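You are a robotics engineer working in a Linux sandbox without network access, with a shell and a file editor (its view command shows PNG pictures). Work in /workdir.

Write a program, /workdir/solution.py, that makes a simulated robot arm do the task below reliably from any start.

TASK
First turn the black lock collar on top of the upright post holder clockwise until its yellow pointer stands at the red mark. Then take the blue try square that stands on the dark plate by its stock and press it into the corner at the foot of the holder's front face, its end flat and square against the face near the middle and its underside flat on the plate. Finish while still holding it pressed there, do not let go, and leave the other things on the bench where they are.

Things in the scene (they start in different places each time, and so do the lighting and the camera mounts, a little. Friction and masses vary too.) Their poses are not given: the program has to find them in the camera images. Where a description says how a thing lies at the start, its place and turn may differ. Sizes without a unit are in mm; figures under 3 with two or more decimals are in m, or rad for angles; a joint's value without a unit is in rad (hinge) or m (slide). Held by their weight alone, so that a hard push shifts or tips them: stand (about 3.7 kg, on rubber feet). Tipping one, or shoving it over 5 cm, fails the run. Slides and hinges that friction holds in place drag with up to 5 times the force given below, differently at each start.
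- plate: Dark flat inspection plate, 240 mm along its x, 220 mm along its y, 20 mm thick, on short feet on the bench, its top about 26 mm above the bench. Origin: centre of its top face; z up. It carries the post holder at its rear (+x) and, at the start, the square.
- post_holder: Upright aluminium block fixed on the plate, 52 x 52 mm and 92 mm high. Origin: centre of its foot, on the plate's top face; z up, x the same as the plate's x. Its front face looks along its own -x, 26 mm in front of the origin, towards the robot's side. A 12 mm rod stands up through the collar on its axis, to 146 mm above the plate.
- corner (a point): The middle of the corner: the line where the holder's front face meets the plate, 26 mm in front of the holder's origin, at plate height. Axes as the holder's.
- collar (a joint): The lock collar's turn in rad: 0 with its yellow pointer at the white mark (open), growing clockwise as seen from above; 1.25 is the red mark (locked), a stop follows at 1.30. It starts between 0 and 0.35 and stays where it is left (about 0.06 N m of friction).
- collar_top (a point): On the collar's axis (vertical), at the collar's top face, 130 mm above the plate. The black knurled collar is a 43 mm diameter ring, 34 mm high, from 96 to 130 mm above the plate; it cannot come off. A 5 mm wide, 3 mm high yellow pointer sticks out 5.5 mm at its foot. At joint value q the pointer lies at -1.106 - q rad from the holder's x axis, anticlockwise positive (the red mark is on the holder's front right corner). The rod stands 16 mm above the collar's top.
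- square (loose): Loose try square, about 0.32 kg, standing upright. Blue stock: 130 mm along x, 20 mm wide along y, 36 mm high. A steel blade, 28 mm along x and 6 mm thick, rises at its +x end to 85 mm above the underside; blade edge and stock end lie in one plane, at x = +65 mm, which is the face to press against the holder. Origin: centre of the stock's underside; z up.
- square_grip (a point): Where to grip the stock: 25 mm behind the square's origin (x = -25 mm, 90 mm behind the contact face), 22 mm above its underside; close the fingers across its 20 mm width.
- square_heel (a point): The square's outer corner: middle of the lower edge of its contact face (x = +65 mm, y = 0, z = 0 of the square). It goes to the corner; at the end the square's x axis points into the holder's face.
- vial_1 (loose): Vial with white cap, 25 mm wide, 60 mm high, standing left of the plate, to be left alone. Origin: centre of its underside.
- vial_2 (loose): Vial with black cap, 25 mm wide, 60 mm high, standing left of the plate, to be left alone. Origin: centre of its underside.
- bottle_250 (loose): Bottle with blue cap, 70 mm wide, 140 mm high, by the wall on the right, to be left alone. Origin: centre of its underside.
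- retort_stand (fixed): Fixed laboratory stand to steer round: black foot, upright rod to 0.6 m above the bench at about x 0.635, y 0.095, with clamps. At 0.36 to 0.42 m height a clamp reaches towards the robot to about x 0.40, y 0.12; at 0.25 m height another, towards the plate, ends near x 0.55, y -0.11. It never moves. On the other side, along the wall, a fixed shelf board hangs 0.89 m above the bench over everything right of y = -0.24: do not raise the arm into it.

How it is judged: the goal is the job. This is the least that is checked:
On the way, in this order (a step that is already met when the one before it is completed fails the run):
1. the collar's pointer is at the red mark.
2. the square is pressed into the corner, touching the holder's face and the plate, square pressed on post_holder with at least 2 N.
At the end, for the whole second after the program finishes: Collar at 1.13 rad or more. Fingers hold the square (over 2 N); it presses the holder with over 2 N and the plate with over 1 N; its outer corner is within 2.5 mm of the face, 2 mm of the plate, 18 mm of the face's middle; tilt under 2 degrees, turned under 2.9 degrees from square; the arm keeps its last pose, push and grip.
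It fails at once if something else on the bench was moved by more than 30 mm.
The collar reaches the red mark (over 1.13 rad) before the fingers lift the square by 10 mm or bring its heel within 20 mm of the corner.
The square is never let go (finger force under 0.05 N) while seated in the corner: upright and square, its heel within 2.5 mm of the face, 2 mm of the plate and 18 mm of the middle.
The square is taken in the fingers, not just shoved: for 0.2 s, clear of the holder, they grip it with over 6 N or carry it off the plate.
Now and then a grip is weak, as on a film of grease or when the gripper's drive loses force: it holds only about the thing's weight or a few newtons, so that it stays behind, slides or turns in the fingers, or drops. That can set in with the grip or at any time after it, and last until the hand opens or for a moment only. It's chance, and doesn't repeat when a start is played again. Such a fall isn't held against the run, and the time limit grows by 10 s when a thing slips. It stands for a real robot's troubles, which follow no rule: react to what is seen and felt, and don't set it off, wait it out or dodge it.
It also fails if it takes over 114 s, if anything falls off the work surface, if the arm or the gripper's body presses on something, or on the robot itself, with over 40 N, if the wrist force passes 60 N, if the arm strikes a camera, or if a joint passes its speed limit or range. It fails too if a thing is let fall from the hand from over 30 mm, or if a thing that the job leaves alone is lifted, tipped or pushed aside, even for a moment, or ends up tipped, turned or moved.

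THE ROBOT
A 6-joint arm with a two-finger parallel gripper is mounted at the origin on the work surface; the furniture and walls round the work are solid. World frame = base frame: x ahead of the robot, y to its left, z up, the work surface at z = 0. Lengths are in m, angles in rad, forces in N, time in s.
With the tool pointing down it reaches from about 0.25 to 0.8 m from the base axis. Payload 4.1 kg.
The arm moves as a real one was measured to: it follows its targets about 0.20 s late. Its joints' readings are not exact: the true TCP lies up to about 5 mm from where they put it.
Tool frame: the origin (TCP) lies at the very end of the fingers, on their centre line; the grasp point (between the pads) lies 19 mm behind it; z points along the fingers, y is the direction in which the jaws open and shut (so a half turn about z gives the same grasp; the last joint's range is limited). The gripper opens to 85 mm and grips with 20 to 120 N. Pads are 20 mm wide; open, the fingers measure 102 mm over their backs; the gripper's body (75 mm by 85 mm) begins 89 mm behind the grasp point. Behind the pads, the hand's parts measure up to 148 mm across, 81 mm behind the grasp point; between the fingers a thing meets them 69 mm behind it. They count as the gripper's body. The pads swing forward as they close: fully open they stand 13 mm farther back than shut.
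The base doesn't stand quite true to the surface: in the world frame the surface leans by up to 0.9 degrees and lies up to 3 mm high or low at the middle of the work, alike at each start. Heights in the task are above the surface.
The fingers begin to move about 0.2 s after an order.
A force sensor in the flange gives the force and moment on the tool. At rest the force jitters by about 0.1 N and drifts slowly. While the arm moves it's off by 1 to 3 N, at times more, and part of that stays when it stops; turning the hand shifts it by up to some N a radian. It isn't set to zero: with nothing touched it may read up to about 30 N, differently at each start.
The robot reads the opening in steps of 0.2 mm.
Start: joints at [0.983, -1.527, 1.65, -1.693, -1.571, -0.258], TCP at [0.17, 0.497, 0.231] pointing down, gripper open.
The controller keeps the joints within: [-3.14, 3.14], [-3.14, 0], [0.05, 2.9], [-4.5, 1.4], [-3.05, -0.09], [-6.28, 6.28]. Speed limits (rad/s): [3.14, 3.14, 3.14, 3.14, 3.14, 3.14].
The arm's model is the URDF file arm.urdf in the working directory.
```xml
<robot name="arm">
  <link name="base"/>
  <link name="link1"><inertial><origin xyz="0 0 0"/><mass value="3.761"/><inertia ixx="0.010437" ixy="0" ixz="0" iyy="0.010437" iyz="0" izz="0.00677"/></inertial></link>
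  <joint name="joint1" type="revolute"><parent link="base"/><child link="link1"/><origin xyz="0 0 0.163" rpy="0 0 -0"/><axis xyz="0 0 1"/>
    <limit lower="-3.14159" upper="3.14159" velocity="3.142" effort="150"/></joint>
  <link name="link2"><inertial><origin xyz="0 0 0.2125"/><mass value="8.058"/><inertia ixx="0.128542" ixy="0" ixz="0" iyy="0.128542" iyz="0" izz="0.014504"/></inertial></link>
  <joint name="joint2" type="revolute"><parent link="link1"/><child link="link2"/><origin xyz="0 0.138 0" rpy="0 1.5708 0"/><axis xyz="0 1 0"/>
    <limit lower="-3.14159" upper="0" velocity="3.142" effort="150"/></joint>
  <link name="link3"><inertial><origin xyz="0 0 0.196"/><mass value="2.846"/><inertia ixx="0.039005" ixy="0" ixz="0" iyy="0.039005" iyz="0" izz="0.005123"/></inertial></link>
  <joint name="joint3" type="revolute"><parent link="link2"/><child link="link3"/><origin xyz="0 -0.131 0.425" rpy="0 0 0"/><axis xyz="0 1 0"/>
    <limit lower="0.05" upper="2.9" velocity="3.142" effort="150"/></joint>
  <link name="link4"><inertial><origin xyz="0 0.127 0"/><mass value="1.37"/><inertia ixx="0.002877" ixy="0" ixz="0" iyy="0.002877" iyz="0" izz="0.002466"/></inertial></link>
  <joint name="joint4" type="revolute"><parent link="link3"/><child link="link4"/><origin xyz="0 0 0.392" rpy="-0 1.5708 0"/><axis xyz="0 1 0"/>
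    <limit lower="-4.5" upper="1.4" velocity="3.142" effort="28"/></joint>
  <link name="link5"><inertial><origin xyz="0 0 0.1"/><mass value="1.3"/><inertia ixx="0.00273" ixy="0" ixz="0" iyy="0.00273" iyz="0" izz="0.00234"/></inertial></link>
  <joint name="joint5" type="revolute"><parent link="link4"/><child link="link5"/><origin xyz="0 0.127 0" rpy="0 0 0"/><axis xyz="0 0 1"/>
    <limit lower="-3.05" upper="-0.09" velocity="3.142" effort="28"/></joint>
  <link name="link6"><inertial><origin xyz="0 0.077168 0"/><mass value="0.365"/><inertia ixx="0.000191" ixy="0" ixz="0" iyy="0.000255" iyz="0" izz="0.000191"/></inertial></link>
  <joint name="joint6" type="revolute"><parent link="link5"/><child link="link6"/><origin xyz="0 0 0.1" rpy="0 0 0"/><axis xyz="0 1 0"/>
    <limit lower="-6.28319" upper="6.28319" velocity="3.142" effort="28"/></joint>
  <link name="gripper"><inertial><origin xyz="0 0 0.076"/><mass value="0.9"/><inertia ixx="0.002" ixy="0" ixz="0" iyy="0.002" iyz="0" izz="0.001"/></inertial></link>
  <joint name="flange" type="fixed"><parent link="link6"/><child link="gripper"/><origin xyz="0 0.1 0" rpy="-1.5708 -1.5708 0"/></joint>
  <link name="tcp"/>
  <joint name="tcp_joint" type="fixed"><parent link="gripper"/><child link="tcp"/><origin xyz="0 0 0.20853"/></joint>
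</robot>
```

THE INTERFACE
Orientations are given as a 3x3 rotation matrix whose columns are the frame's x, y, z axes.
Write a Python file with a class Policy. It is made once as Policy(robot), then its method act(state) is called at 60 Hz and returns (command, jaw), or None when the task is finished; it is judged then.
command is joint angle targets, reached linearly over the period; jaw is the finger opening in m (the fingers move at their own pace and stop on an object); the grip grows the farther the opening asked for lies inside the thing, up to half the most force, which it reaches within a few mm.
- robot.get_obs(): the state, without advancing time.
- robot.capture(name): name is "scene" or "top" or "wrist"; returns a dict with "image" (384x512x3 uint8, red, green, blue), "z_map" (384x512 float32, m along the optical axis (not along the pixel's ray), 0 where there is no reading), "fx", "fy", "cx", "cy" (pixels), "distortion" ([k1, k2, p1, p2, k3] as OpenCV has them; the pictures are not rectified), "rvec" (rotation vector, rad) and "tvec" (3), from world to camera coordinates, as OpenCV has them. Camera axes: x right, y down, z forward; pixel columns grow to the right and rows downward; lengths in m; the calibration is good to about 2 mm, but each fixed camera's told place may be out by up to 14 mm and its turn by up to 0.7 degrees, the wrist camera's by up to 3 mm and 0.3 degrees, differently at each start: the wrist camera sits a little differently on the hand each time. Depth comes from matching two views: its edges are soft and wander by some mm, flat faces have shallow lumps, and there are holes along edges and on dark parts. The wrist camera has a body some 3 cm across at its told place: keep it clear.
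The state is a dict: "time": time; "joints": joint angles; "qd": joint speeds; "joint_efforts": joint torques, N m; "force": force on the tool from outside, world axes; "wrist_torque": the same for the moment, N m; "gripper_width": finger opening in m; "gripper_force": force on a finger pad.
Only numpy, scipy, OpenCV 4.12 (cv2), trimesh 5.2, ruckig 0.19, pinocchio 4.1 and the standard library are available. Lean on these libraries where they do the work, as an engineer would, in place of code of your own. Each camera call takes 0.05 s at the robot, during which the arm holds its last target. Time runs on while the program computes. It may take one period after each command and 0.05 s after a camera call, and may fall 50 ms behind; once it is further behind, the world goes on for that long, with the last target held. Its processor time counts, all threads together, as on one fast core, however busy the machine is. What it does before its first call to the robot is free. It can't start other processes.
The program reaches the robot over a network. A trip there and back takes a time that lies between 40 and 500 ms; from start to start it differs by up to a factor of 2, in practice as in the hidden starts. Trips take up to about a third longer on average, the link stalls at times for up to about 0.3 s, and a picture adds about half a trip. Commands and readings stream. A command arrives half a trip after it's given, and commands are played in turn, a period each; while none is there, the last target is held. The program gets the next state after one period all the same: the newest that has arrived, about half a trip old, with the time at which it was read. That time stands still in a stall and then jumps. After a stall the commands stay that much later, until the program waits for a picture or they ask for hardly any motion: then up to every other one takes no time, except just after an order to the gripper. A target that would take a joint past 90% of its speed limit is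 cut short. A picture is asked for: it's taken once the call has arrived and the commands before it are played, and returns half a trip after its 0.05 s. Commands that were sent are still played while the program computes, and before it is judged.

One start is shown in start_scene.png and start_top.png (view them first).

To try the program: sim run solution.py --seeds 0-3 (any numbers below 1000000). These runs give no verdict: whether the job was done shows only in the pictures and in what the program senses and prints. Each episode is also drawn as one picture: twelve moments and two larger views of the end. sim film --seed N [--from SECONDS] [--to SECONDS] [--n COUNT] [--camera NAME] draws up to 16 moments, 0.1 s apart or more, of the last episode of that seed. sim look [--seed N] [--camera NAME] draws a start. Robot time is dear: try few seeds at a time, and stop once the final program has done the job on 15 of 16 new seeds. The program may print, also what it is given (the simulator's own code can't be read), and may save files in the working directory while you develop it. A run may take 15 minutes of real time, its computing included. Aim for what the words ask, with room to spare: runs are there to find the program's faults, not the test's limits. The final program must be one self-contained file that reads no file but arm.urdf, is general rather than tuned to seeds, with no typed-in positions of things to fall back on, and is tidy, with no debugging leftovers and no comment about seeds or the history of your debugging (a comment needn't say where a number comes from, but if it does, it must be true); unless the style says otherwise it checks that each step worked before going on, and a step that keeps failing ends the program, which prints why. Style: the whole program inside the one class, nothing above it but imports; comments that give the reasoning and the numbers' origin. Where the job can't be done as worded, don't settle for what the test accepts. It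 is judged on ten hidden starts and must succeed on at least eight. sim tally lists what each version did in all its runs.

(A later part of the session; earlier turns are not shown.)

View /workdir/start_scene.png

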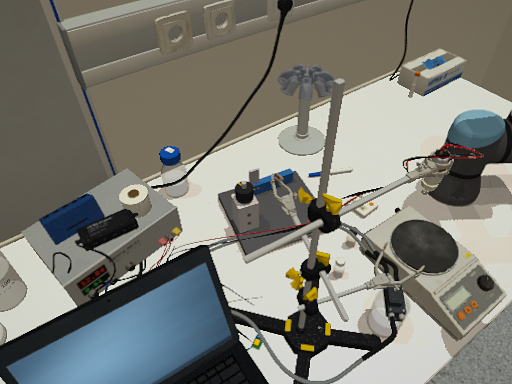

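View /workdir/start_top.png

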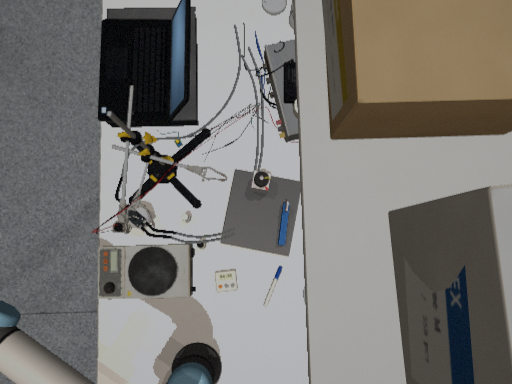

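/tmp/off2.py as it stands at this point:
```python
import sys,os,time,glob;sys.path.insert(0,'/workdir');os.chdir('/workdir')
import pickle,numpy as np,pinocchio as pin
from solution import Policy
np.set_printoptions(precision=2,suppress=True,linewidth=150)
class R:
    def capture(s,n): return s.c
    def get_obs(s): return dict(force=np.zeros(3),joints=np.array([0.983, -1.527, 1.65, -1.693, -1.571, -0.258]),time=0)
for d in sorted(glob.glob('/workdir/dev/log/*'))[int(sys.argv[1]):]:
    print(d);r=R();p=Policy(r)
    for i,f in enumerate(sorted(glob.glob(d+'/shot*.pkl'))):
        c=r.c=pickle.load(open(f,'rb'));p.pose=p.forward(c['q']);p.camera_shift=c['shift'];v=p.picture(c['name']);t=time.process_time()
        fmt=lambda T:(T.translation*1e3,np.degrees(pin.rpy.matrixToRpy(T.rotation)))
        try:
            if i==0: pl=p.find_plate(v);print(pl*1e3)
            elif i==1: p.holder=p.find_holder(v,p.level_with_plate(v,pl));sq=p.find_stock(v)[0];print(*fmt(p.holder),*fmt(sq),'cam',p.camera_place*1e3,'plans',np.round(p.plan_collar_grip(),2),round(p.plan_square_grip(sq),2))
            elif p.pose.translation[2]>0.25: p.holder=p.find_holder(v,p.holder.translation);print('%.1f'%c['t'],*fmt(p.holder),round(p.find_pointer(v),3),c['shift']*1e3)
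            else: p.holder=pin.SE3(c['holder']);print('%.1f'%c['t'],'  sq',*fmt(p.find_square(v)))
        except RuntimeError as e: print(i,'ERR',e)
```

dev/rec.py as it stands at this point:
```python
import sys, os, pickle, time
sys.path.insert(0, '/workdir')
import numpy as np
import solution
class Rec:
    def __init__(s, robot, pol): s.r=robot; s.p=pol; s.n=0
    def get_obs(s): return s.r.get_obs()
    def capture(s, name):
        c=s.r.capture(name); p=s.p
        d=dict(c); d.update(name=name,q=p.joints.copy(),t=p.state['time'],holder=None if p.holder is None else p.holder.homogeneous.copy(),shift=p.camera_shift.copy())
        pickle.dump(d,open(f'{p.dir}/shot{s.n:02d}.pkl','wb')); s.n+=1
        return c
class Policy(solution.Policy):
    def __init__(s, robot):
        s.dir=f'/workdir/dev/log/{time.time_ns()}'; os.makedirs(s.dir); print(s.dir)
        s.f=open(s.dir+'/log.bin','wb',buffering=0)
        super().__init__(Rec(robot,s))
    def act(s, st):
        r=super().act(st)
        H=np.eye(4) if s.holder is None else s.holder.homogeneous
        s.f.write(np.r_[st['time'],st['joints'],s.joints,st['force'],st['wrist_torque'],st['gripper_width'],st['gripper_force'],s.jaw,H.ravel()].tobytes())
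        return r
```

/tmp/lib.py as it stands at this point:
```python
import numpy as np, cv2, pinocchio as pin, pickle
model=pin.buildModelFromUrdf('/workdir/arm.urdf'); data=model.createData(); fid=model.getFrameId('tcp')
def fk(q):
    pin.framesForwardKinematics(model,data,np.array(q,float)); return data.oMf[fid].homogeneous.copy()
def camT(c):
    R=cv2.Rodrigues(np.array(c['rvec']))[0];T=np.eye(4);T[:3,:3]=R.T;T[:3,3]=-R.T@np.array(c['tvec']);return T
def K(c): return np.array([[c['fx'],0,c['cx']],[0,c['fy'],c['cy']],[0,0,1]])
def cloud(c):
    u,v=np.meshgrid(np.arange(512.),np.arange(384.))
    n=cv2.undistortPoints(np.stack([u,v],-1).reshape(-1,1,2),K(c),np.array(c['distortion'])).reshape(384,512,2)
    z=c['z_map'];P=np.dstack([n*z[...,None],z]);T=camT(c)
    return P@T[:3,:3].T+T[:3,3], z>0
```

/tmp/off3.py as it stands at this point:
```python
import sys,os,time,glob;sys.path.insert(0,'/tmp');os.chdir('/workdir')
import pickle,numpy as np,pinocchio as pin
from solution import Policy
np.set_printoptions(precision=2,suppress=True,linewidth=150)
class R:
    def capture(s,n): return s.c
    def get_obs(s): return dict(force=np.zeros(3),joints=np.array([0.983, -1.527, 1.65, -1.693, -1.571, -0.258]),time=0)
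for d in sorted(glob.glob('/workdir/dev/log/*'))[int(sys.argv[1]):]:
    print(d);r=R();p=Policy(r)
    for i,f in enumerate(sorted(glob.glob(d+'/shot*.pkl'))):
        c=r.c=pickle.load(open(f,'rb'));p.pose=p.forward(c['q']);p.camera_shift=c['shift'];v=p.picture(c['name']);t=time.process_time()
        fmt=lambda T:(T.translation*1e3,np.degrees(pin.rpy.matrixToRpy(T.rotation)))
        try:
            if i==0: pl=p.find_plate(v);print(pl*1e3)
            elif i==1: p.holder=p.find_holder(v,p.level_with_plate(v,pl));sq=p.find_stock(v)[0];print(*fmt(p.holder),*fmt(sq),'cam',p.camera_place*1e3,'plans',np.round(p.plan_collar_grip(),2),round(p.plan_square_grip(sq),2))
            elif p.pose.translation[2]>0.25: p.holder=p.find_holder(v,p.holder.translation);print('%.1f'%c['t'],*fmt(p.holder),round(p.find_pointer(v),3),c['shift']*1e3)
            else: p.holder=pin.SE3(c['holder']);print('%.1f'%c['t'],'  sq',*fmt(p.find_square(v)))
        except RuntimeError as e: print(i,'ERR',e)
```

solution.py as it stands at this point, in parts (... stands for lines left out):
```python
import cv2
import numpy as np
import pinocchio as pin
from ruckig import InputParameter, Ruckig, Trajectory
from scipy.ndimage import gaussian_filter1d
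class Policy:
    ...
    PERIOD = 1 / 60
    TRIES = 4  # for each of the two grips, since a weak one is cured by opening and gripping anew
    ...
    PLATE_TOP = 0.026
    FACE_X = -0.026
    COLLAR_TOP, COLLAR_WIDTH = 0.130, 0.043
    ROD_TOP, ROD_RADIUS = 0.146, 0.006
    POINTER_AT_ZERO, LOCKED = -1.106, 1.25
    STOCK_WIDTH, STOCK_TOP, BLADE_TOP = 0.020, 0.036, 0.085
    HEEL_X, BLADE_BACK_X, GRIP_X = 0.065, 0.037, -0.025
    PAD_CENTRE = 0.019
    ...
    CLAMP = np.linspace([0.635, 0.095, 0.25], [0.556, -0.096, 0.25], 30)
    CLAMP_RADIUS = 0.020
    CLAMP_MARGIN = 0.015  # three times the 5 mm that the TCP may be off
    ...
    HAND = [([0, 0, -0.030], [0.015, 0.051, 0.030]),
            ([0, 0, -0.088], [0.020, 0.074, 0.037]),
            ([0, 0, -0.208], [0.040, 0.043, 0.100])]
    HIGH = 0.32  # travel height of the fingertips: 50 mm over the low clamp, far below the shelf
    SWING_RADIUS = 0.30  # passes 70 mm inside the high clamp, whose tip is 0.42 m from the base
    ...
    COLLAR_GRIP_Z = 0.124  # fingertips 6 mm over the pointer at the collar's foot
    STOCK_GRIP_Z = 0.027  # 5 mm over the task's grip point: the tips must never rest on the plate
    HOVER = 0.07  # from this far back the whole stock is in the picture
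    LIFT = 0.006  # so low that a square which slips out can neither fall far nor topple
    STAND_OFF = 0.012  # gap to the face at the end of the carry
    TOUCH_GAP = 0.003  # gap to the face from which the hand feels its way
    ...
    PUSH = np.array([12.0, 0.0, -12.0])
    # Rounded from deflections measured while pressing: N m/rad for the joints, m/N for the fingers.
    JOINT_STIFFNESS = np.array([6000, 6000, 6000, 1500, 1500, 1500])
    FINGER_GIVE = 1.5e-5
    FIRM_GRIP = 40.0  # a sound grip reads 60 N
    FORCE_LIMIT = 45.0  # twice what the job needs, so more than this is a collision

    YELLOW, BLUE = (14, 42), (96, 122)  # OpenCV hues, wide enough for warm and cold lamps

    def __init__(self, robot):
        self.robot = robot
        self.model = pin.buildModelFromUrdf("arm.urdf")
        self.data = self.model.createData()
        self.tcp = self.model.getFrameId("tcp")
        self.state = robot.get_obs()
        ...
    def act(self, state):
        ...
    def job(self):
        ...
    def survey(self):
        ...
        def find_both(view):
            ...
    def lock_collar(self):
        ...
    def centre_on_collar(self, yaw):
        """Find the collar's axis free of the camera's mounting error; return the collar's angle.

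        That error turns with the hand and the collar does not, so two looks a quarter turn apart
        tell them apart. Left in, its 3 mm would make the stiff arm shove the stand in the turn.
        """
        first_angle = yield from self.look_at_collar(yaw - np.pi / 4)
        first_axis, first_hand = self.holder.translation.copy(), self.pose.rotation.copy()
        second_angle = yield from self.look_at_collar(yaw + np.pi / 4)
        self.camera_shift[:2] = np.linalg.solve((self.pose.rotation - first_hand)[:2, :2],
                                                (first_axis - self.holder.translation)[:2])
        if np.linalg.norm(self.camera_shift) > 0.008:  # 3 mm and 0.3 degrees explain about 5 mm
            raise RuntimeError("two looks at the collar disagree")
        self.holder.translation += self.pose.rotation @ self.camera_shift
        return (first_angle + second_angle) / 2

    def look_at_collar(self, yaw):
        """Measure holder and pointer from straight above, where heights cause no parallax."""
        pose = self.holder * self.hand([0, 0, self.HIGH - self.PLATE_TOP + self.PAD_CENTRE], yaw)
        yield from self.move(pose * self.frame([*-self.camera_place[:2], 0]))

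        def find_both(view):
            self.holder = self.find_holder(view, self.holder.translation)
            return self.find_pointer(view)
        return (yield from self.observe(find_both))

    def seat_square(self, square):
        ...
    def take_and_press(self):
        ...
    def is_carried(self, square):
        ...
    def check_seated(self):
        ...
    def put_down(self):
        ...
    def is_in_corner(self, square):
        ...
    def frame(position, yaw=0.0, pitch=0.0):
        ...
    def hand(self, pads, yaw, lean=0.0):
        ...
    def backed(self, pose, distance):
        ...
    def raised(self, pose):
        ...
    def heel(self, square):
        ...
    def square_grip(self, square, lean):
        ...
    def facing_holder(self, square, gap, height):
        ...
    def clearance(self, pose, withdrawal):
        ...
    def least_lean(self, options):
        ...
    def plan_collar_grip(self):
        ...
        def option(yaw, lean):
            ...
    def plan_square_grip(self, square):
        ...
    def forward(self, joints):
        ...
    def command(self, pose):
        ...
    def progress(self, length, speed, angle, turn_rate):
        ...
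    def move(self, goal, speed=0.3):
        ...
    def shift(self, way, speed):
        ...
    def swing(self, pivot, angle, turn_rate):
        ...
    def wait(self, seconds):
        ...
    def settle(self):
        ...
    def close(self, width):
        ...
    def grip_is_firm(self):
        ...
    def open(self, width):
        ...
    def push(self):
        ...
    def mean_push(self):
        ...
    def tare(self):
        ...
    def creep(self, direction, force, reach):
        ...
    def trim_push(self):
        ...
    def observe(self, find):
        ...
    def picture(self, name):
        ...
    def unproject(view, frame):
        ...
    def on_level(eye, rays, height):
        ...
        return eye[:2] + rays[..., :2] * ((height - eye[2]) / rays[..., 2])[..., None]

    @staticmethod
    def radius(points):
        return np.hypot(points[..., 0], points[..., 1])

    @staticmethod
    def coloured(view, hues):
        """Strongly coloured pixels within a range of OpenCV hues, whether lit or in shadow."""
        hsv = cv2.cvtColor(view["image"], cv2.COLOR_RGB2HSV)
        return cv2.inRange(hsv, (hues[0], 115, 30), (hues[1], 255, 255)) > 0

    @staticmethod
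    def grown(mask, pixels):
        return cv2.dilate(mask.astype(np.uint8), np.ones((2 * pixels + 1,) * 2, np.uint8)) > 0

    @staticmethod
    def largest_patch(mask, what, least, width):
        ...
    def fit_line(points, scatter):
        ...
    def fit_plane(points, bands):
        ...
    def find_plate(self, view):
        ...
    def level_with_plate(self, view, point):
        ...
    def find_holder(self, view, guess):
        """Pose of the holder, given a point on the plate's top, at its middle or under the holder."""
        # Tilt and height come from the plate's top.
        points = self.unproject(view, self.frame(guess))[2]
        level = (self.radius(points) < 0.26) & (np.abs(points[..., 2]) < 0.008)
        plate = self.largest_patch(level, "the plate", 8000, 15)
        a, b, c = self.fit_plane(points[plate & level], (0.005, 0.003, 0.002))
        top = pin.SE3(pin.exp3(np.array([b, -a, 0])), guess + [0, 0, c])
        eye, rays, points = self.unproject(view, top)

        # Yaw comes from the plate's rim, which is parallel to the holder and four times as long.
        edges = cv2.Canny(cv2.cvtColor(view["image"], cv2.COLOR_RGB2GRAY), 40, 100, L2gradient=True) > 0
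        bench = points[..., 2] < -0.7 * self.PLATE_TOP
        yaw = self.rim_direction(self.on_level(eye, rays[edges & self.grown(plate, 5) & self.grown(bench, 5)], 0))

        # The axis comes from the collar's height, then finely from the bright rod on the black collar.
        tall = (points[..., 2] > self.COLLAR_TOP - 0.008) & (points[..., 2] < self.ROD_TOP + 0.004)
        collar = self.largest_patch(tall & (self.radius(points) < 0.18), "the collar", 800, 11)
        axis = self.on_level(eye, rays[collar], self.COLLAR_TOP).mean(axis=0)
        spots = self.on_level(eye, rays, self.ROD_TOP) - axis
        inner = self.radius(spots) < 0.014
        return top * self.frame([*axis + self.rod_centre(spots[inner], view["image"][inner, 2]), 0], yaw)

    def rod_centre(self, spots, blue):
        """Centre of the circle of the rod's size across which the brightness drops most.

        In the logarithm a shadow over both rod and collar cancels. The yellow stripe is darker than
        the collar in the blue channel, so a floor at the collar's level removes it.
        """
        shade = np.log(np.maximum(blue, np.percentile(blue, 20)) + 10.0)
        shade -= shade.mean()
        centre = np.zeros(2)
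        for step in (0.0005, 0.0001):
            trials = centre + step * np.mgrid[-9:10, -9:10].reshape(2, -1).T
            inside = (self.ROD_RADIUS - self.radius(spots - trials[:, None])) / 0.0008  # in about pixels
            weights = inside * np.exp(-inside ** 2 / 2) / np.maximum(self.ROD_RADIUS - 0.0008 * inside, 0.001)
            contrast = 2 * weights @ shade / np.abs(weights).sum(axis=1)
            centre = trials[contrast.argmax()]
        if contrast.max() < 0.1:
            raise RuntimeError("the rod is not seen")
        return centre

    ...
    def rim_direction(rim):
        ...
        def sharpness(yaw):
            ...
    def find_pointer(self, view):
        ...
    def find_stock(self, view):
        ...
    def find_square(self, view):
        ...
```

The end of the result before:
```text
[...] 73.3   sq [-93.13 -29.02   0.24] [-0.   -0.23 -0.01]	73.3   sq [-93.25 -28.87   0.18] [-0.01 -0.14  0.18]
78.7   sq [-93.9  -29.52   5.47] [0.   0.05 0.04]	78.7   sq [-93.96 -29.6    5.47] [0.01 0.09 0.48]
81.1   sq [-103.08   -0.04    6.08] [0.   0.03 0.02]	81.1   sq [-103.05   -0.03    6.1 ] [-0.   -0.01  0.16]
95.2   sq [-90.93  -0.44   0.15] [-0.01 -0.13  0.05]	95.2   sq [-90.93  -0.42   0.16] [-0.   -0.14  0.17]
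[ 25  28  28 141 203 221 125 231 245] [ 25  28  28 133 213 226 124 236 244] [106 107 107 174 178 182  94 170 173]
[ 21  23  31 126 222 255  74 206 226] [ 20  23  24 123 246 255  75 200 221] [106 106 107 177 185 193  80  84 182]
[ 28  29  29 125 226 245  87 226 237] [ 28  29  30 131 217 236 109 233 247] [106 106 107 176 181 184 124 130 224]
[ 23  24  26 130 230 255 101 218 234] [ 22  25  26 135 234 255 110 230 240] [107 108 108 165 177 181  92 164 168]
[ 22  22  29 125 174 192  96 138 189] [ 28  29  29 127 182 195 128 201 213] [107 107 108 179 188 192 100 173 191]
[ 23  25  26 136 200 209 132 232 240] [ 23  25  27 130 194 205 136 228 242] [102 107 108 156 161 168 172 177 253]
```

```bash
cd /workdir && python - <<'E'
s=open('solution.py').read()
def rep(a,b):
    global s
    assert s.count(a)==1,a
    s=s.replace(a,b)
rep('''    YELLOW, BLUE = (14, 42), (96, 122)  # OpenCV hues, wide enough for warm and cold lamps
''','''    # Ranges in OpenCV's HSV, with room round what the wrist camera shows under warm and cold lamps:
    # the pointer has hues of 20 to 31, the stock 102 to 108 at a saturation over 150.
    YELLOW = (14, 115, 30), (42, 255, 255)
    BLUE = (92, 90, 30), (122, 255, 255)
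''')
rep('''    def coloured(view, hues):
        """Strongly coloured pixels within a range of OpenCV hues, whether lit or in shadow."""
        hsv = cv2.cvtColor(view["image"], cv2.COLOR_RGB2HSV)
        return cv2.inRange(hsv, (hues[0], 115, 30), (hues[1], 255, 255)) > 0
''','''    def coloured(view, colour):
        return cv2.inRange(cv2.cvtColor(view["image"], cv2.COLOR_RGB2HSV), *colour) > 0
''')
open('solution.py','w').write(s)
E
OMP_NUM_THREADS=1 python /tmp/off2.py 0 | grep -c ERR; sim run solution.py --seeds 100-103
```

```text
0
seed 100: ran (52.34 s, 0.25 s of it while the program computed)
  peaks (forces smoothed over 0.04 s; joint_speed as a share of its limit): {'wrist_N': 25.58, 'joint_speed': 0.45}
  printed:
    The collar is locked at 1.25 rad.
    The square is seated: heel [ 0.2 -0.1 -0. ] mm from the corner, tilt -0.1 and turn 0.1 degrees, 12.5 N on the holder and 14.0 N on the plate.
seed 101: ran (55.42 s, 0.32 s of it while the program computed)
  peaks (forces smoothed over 0.04 s; joint_speed as a share of its limit): {'wrist_N': 17.82, 'joint_speed': 0.46}
  printed:
    The collar is locked at 1.25 rad.
    The square is seated: heel [ 0.7 -0.3  0.3] mm from the corner, tilt -0.1 and turn -0.0 degrees, 11.9 N on the holder and 12.8 N on the plate.
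seed 102: ran (54.19 s, 0.37 s of it while the program computed)
  peaks (forces smoothed over 0.04 s; joint_speed as a share of its limit): {'wrist_N': 20.58, 'joint_speed': 0.45}
  printed:
    The collar is locked at 1.24 rad.
    The square is seated: heel [ 0.4 -0.3  0.1] mm from the corner, tilt -0.2 and turn -0.0 degrees, 11.9 N on the holder and 13.0 N on the plate.
seed 103: ran (58.51 s, 0.33 s of it while the program computed)
  peaks (forces smoothed over 0.04 s; joint_speed as a share of its limit): {'wrist_N': 19.63, 'joint_speed': 0.46}
  printed:
    The collar is locked at 1.24 rad.
    The square is seated: heel [ 0.7 -0.2  0.2] mm from the corner, tilt -0.1 and turn 0.1 degrees, 11.9 N on the holder and 12.7 N on the plate.
seed 100 drawn, picture: /workdir/pics/film_12_100.png
seed 101 drawn, picture: /workdir/pics/film_12_101.png
seed 102 drawn, picture: /workdir/pics/film_12_102.png
seed 103 drawn, picture: /workdir/pics/film_12_103.png
4 run
```

```bash
cd /workdir && sim run solution.py --seeds 104-107
```

View /workdir/pics/film_12_100.png

```text
seed 104: ran (56.09 s, 0.29 s of it while the program computed)
  peaks (forces smoothed over 0.04 s; joint_speed as a share of its limit): {'wrist_N': 20.25, 'joint_speed': 0.46}
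  printed:
    The collar is locked at 1.25 rad.
    The square is seated: heel [-0.3 -0.2  0.1] mm from the corner, tilt -0.1 and turn 0.0 degrees, 11.9 N on the holder and 13.0 N on the plate.
seed 105: ran (55.33 s, 0.37 s of it while the program computed)
  peaks (forces smoothed over 0.04 s; joint_speed as a share of its limit): {'wrist_N': 21.54, 'joint_speed': 0.48}
  printed:
    The collar is locked at 1.26 rad.
    The square is seated: heel [-0.2 -0.3  0. ] mm from the corner, tilt -0.1 and turn -0.0 degrees, 12.0 N on the holder and 12.8 N on the plate.
seed 106: ran (14.92 s, 0.29 s of it while the program computed)
  peaks (forces smoothed over 0.04 s; joint_speed as a share of its limit): {'wrist_N': 1.66, 'joint_speed': 0.41}
  printed:
    Stopped: two looks at the collar disagree.
seed 107: ran (56.64 s, 0.36 s of it while the program computed)
  peaks (forces smoothed over 0.04 s; joint_speed as a share of its limit): {'wrist_N': 19.44, 'joint_speed': 0.46}
  printed:
    The collar is locked at 1.25 rad.
    The square is seated: heel [-1.  -0.4  0.3] mm from the corner, tilt -0.1 and turn 0.0 degrees, 12.0 N on the holder and 12.9 N on the plate.
seed 104 drawn, picture: /workdir/pics/film_16_104.png
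seed 105 drawn, picture: /workdir/pics/film_16_105.png
seed 106 drawn, picture: /workdir/pics/film_16_106.png
seed 107 drawn, picture: /workdir/pics/film_16_107.png
4 run
```

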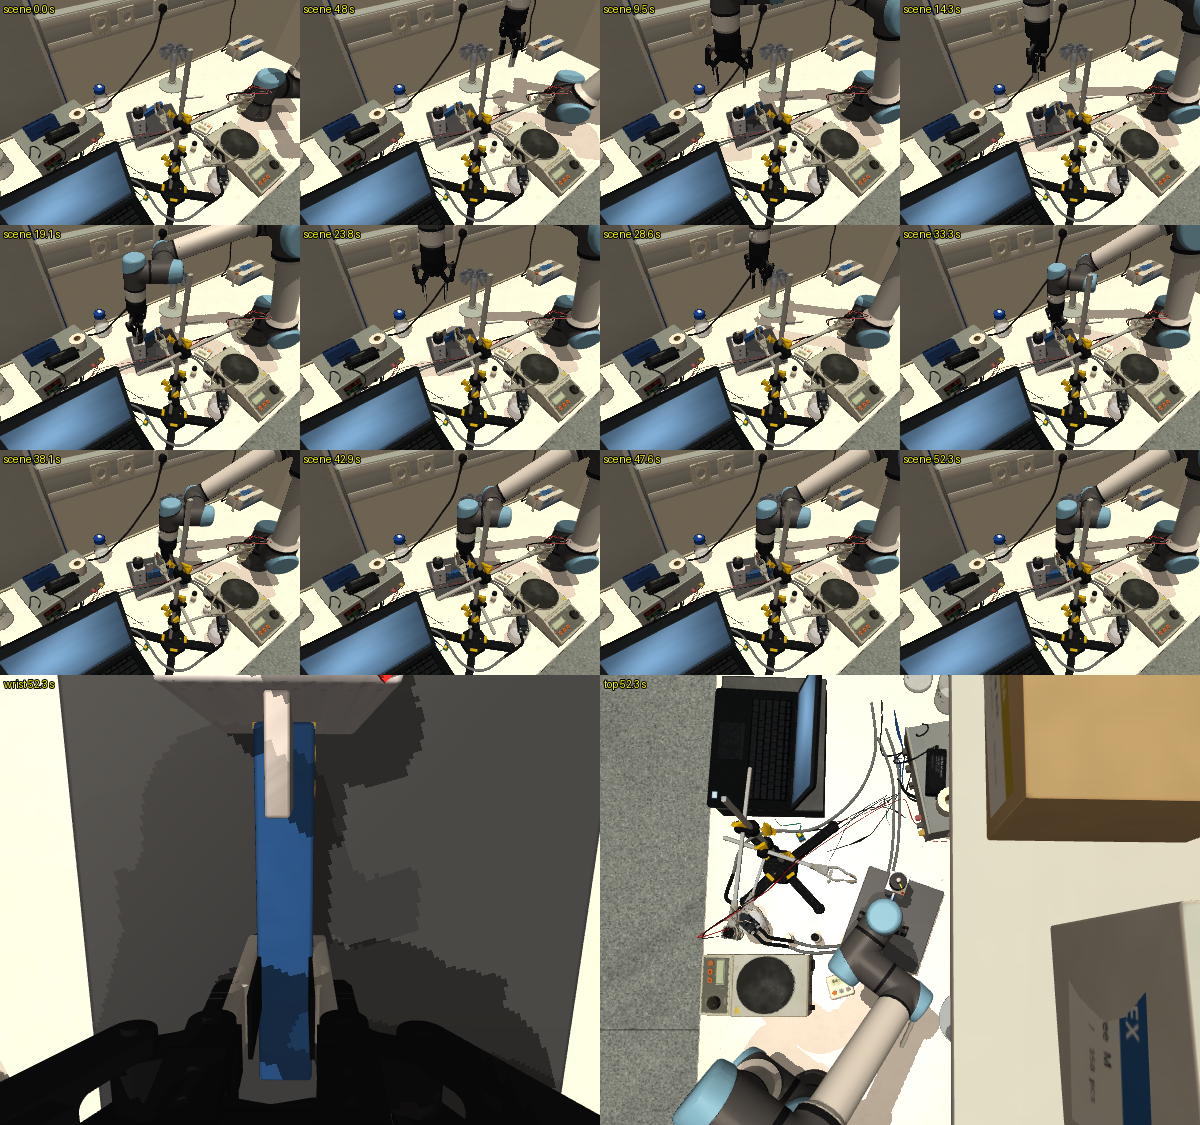

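```bash
cd /workdir && sim run dev/rec.py --seeds 106; sed 's/        if contrast.max() < 0.1:/        print("      rod",np.round(centre*1e3,1),round(contrast.max(),2))\n&/' solution.py > /tmp/solution.py; OMP_NUM_THREADS=1 python /tmp/off3.py -1; cd /tmp; python - <<'E'
from lib import *
import glob
d=sorted(glob.glob('/workdir/dev/log/*'))[-1]
S=[pickle.load(open(f,'rb')) for f in sorted(glob.glob(d+'/shot*.pkl'))[1:4]]
r=[np.hstack([c['image'][...,::-1] for c in S])]
hs=[]
for c in S:
    P,ok=cloud(c);h=cv2.applyColorMap(np.clip((P[...,2]+0.01)/0.2*255,0,255).astype(np.uint8),cv2.COLORMAP_TURBO);h[~ok]=0;hs.append(h)
r.append(np.hstack(hs))
r.append(np.hstack([cv2.resize(c['image'][45:141,194:322,::-1],None,fx=4,fy=4,interpolation=cv2.INTER_NEAREST) for c in S]))
cv2.imwrite('/tmp/a.png',np.vstack(r))
E
```

View /tmp/a.png

```text
seed 106: ran (14.77 s, 0.16 s of it while the program computed)
  peaks (forces smoothed over 0.04 s; joint_speed as a share of its limit): {'wrist_N': 1.66, 'joint_speed': 0.41}
  printed:
    /workdir/dev/log/1799218886350324929
    Stopped: two looks at the collar disagree.
seed 106 drawn, picture: /workdir/pics/film_17_106.png
1 run
/workdir/dev/log/1799218886350324929
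[ 521.25 -232.98   23.03]
      rod [0. 0.] 1.13
[ 626.71 -255.85   18.44] [-0.06  0.49 -6.84] [-92.9  -96.39   0.  ] [ 0.    0.   -4.22] cam [  64.34    6.34 -187.39] plans [-0.9  0. ] 0.0
      rod [-5.4  5.4] 0.26
9.8 [ 757.04 -331.76   17.6 ] [-0.33  0.5  -6.84] -0.588 [0. 0. 0.]
      rod [-1.5 -1.9] 0.18
12.9 [ 776.92 -349.01   17.79] [-0.03  0.61 -6.9 ] -0.97 [0. 0. 0.]
```

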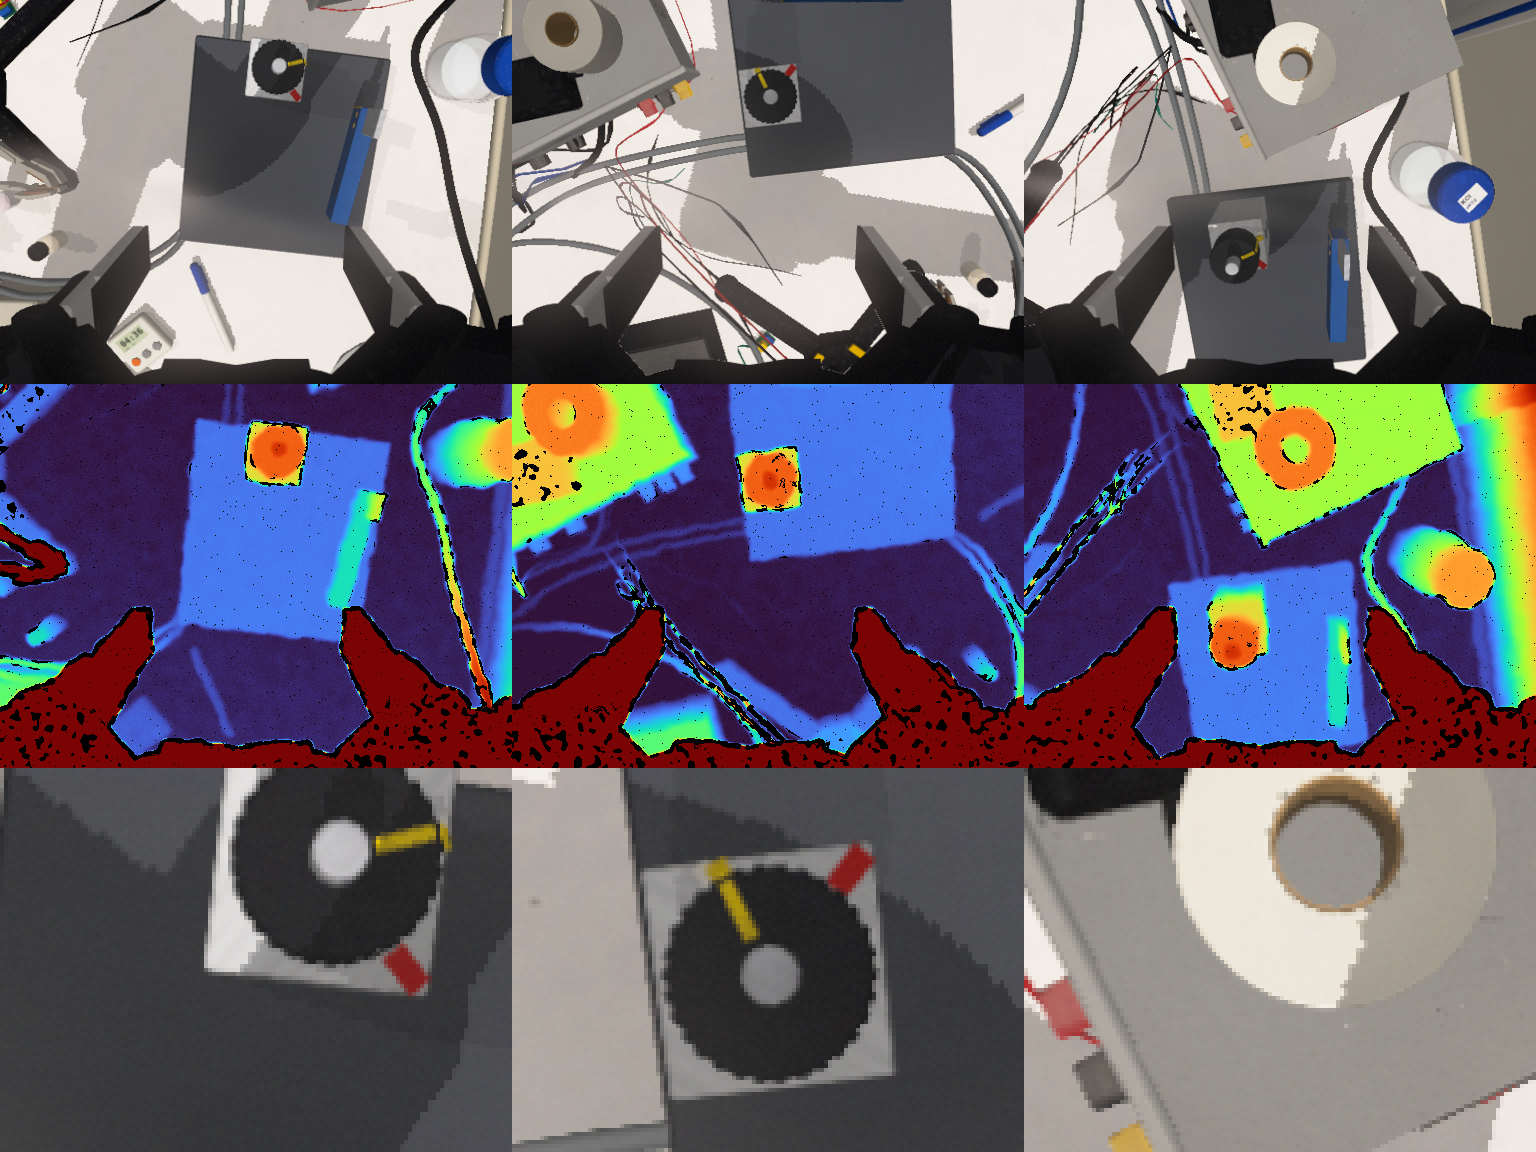

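```bash
cd /workdir && python - <<'E'
s=open('solution.py').read()
def rep(a,b):
    global s
    assert s.count(a)==1,a
    s=s.replace(a,b)
rep('''        tall = (points[..., 2] > self.COLLAR_TOP - 0.008) & (points[..., 2] < self.ROD_TOP + 0.004)
        collar = self.largest_patch(tall & (self.radius(points) < 0.18), "the collar", 800, 11)
''','''        # Other things on the bench are as tall, so only what stands over the plate counts.
        aligned = points[..., :2] @ pin.rpy.rpyToMatrix(0, 0, yaw)[:2, :2]
        low, high = np.percentile(aligned[plate & level], (0.1, 99.9), axis=0)
        over_plate = np.all((aligned > low - 0.01) & (aligned < high + 0.01), axis=-1)
        tall = (points[..., 2] > self.COLLAR_TOP - 0.008) & (points[..., 2] < self.ROD_TOP + 0.004)
        collar = self.largest_patch(tall & over_plate, "the collar", 800, 11)
''')
rep("        if contrast.max() < 0.1:\n","        if contrast.max() < 0.2:  # the rod gives about 0.5 in shadow and 1 in the light\n")
a=s.index("        first_angle = yield from");b=s.index("    def look_at_collar")
s=s[:a]+'''        for _ in range(2):
            first_angle = yield from self.look_at_collar(yaw - np.pi / 4)
            first_axis, first_hand = self.holder.translation.copy(), self.pose.rotation.copy()
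            second_angle = yield from self.look_at_collar(yaw + np.pi / 4)
            shift = np.linalg.solve((self.pose.rotation - first_hand)[:2, :2],
                                    (first_axis - self.holder.translation)[:2])
            # The mount's 3 mm and 0.3 degrees explain up to about 5 mm.
            if np.linalg.norm(shift) < 0.008 and abs(first_angle - second_angle) < 0.08:
                self.camera_shift[:2] = shift
                self.holder.translation += self.pose.rotation @ self.camera_shift
                return (first_angle + second_angle) / 2
        raise RuntimeError("the looks at the collar keep disagreeing")

'''+s[b:]
open('solution.py','w').write(s)
E
OMP_NUM_THREADS=1 python /tmp/off2.py 0 | grep -v "  sq"|cut -c1-90
```

```bash
cd /workdir && cat > /tmp/looks.sh <<'E'
rm -f /workdir/pics/look_*.png
for s in $(seq 200 247); do sim look --seed $s --camera top | awk -v s=$s '{print s,$2}'; done > /tmp/looks.txt
E
bash /tmp/looks.sh; python -c "
import cv2,numpy as np
ims=[]
for l in open('/tmp/looks.txt'):
    s,f=l.split();im=cv2.resize(cv2.imread(f)[120:280,180:340],None,fx=1.5,fy=1.5);cv2.putText(im,s,(3,18),0,0.6,(0,0,255),2);ims.append(im)
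cv2.imwrite('/tmp/a.png',np.vstack([np.hstack(ims[i*8:i*8+8]) for i in range(6)]))"
```

View /tmp/a.png

```text
/workdir/dev/log/1799217286815465186
[ 500.52 -153.42   16.85]
[ 610.33 -138.81   18.59] [-0.02  0.68  7.31] [-132.78  -91.75    0.  ] [ 0.   -0.    4.91
8.8 [ 613.14 -137.74   18.4 ] [-0.08  0.66  7.25] 0.206 [0. 0. 0.]
12.0 [ 610.21 -139.99   18.55] [-0.11  0.81  7.31] 0.204 [0. 0. 0.]
26.3 [ 612.58 -140.11   18.35] [-0.02  0.7   7.31] 1.236 [2.28 1.12 0.  ]
/workdir/dev/log/1799217767996042280
[ 475.79 -196.07   29.95]
[ 585.19 -169.18   19.13] [-0.29  0.62  2.32] [-100.66  -92.69    0.  ] [ 0.   -0.    5.14
9.8 [ 585.87 -165.82   19.22] [0.02 0.76 2.38] 0.036 [0. 0. 0.]
13.3 [ 584.3  -168.47   19.02] [-0.2   0.77  2.38] 0.035 [0. 0. 0.]
26.4 [ 586.29 -167.98   19.1 ] [-0.08  0.81  2.38] 1.247 [ 1.63 -1.29  0.  ]
/workdir/dev/log/1799217863586013065
[ 487.55 -262.68   19.84]
[ 585.07 -317.77   19.44] [ -0.13   0.58 -15.55] [-111.12  -96.52    0.  ] [ 0.   -0.   26
10.8 [ 590.18 -319.37   19.99] [ -0.36   0.42 -15.72] 0.146 [0. 0. 0.]
14.4 [ 586.66 -317.3    19.76] [ -0.13   0.51 -15.67] 0.15 [0. 0. 0.]
27.8 [ 587.39 -320.07   19.91] [ -0.28   0.41 -15.61] 1.254 [2.4  1.77 0.  ]
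/workdir/dev/log/1799217964622249490
[ 508.78 -235.89   37.81]
[ 612.65 -219.17   19.59] [-0.14  0.72 -4.95] [-127.31 -105.17    0.  ] [ 0.   -0.   28.91
10.2 [ 614.18 -216.22   19.56] [-0.03  0.55 -5.01] 0.251 [0. 0. 0.]
13.6 [ 612.83 -218.61   19.43] [-0.09  0.8  -4.95] 0.25 [0. 0. 0.]
26.3 [ 614.48 -218.06   19.49] [-0.03  0.59 -4.89] 1.252 [ 1.68 -0.83  0.  ]
/workdir/dev/log/1799218158088149374
[ 497.92 -254.15   24.97]
[ 585.96 -299.14   18.02] [-0.21  0.37  2.27] [-107.68  -83.66    0.  ] [ 0.   -0.   28.03
10.1 [ 582.62 -294.84   18.26] [-0.28  0.83  2.38] 0.011 [0. 0. 0.]
13.3 [ 583.8  -298.35   18.03] [-0.23  0.5   2.33] 0.02 [0. 0. 0.]
25.7 [ 584.93 -295.73   18.16] [-0.27  0.78  2.32] 0.361 [-0.57 -2.42  0.  ]
38.3 [ 584.88 -295.92   18.13] [-0.34  0.77  2.32] 1.249 [-0.57 -2.42  0.  ]
/workdir/dev/log/1799218383062303142
[ 479.39 -200.77   21.25]
[ 576.46 -197.27   17.32] [-0.03  0.54  4.73] [-111.68  -90.43    0.  ] [ 0.   -0.   20.74
10.3 [ 577.88 -193.87   17.4 ] [-0.21  0.63  4.67] 0.169 [0. 0. 0.]
13.7 [ 575.68 -196.22   17.05] [-0.07  0.56  4.56] 0.165 [0. 0. 0.]
26.8 [ 577.41 -195.97   17.26] [-0.23  0.62  4.62] 1.238 [ 1.69 -1.06  0.  ]
/workdir/dev/log/1799218886350324929
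[ 521.25 -232.98   23.03]
[ 626.71 -255.85   18.44] [-0.06  0.49 -6.84] [-92.9  -96.39   0.  ] [ 0.    0.   -4.22] c
9.8 [ 626.29 -255.17   18.46] [-0.33  0.5  -6.84] 0.108 [0. 0. 0.]
12.9 [ 626.87 -256.41   19.44] [-0.06  0.56 -6.9 ] 0.098 [0. 0. 0.]
```

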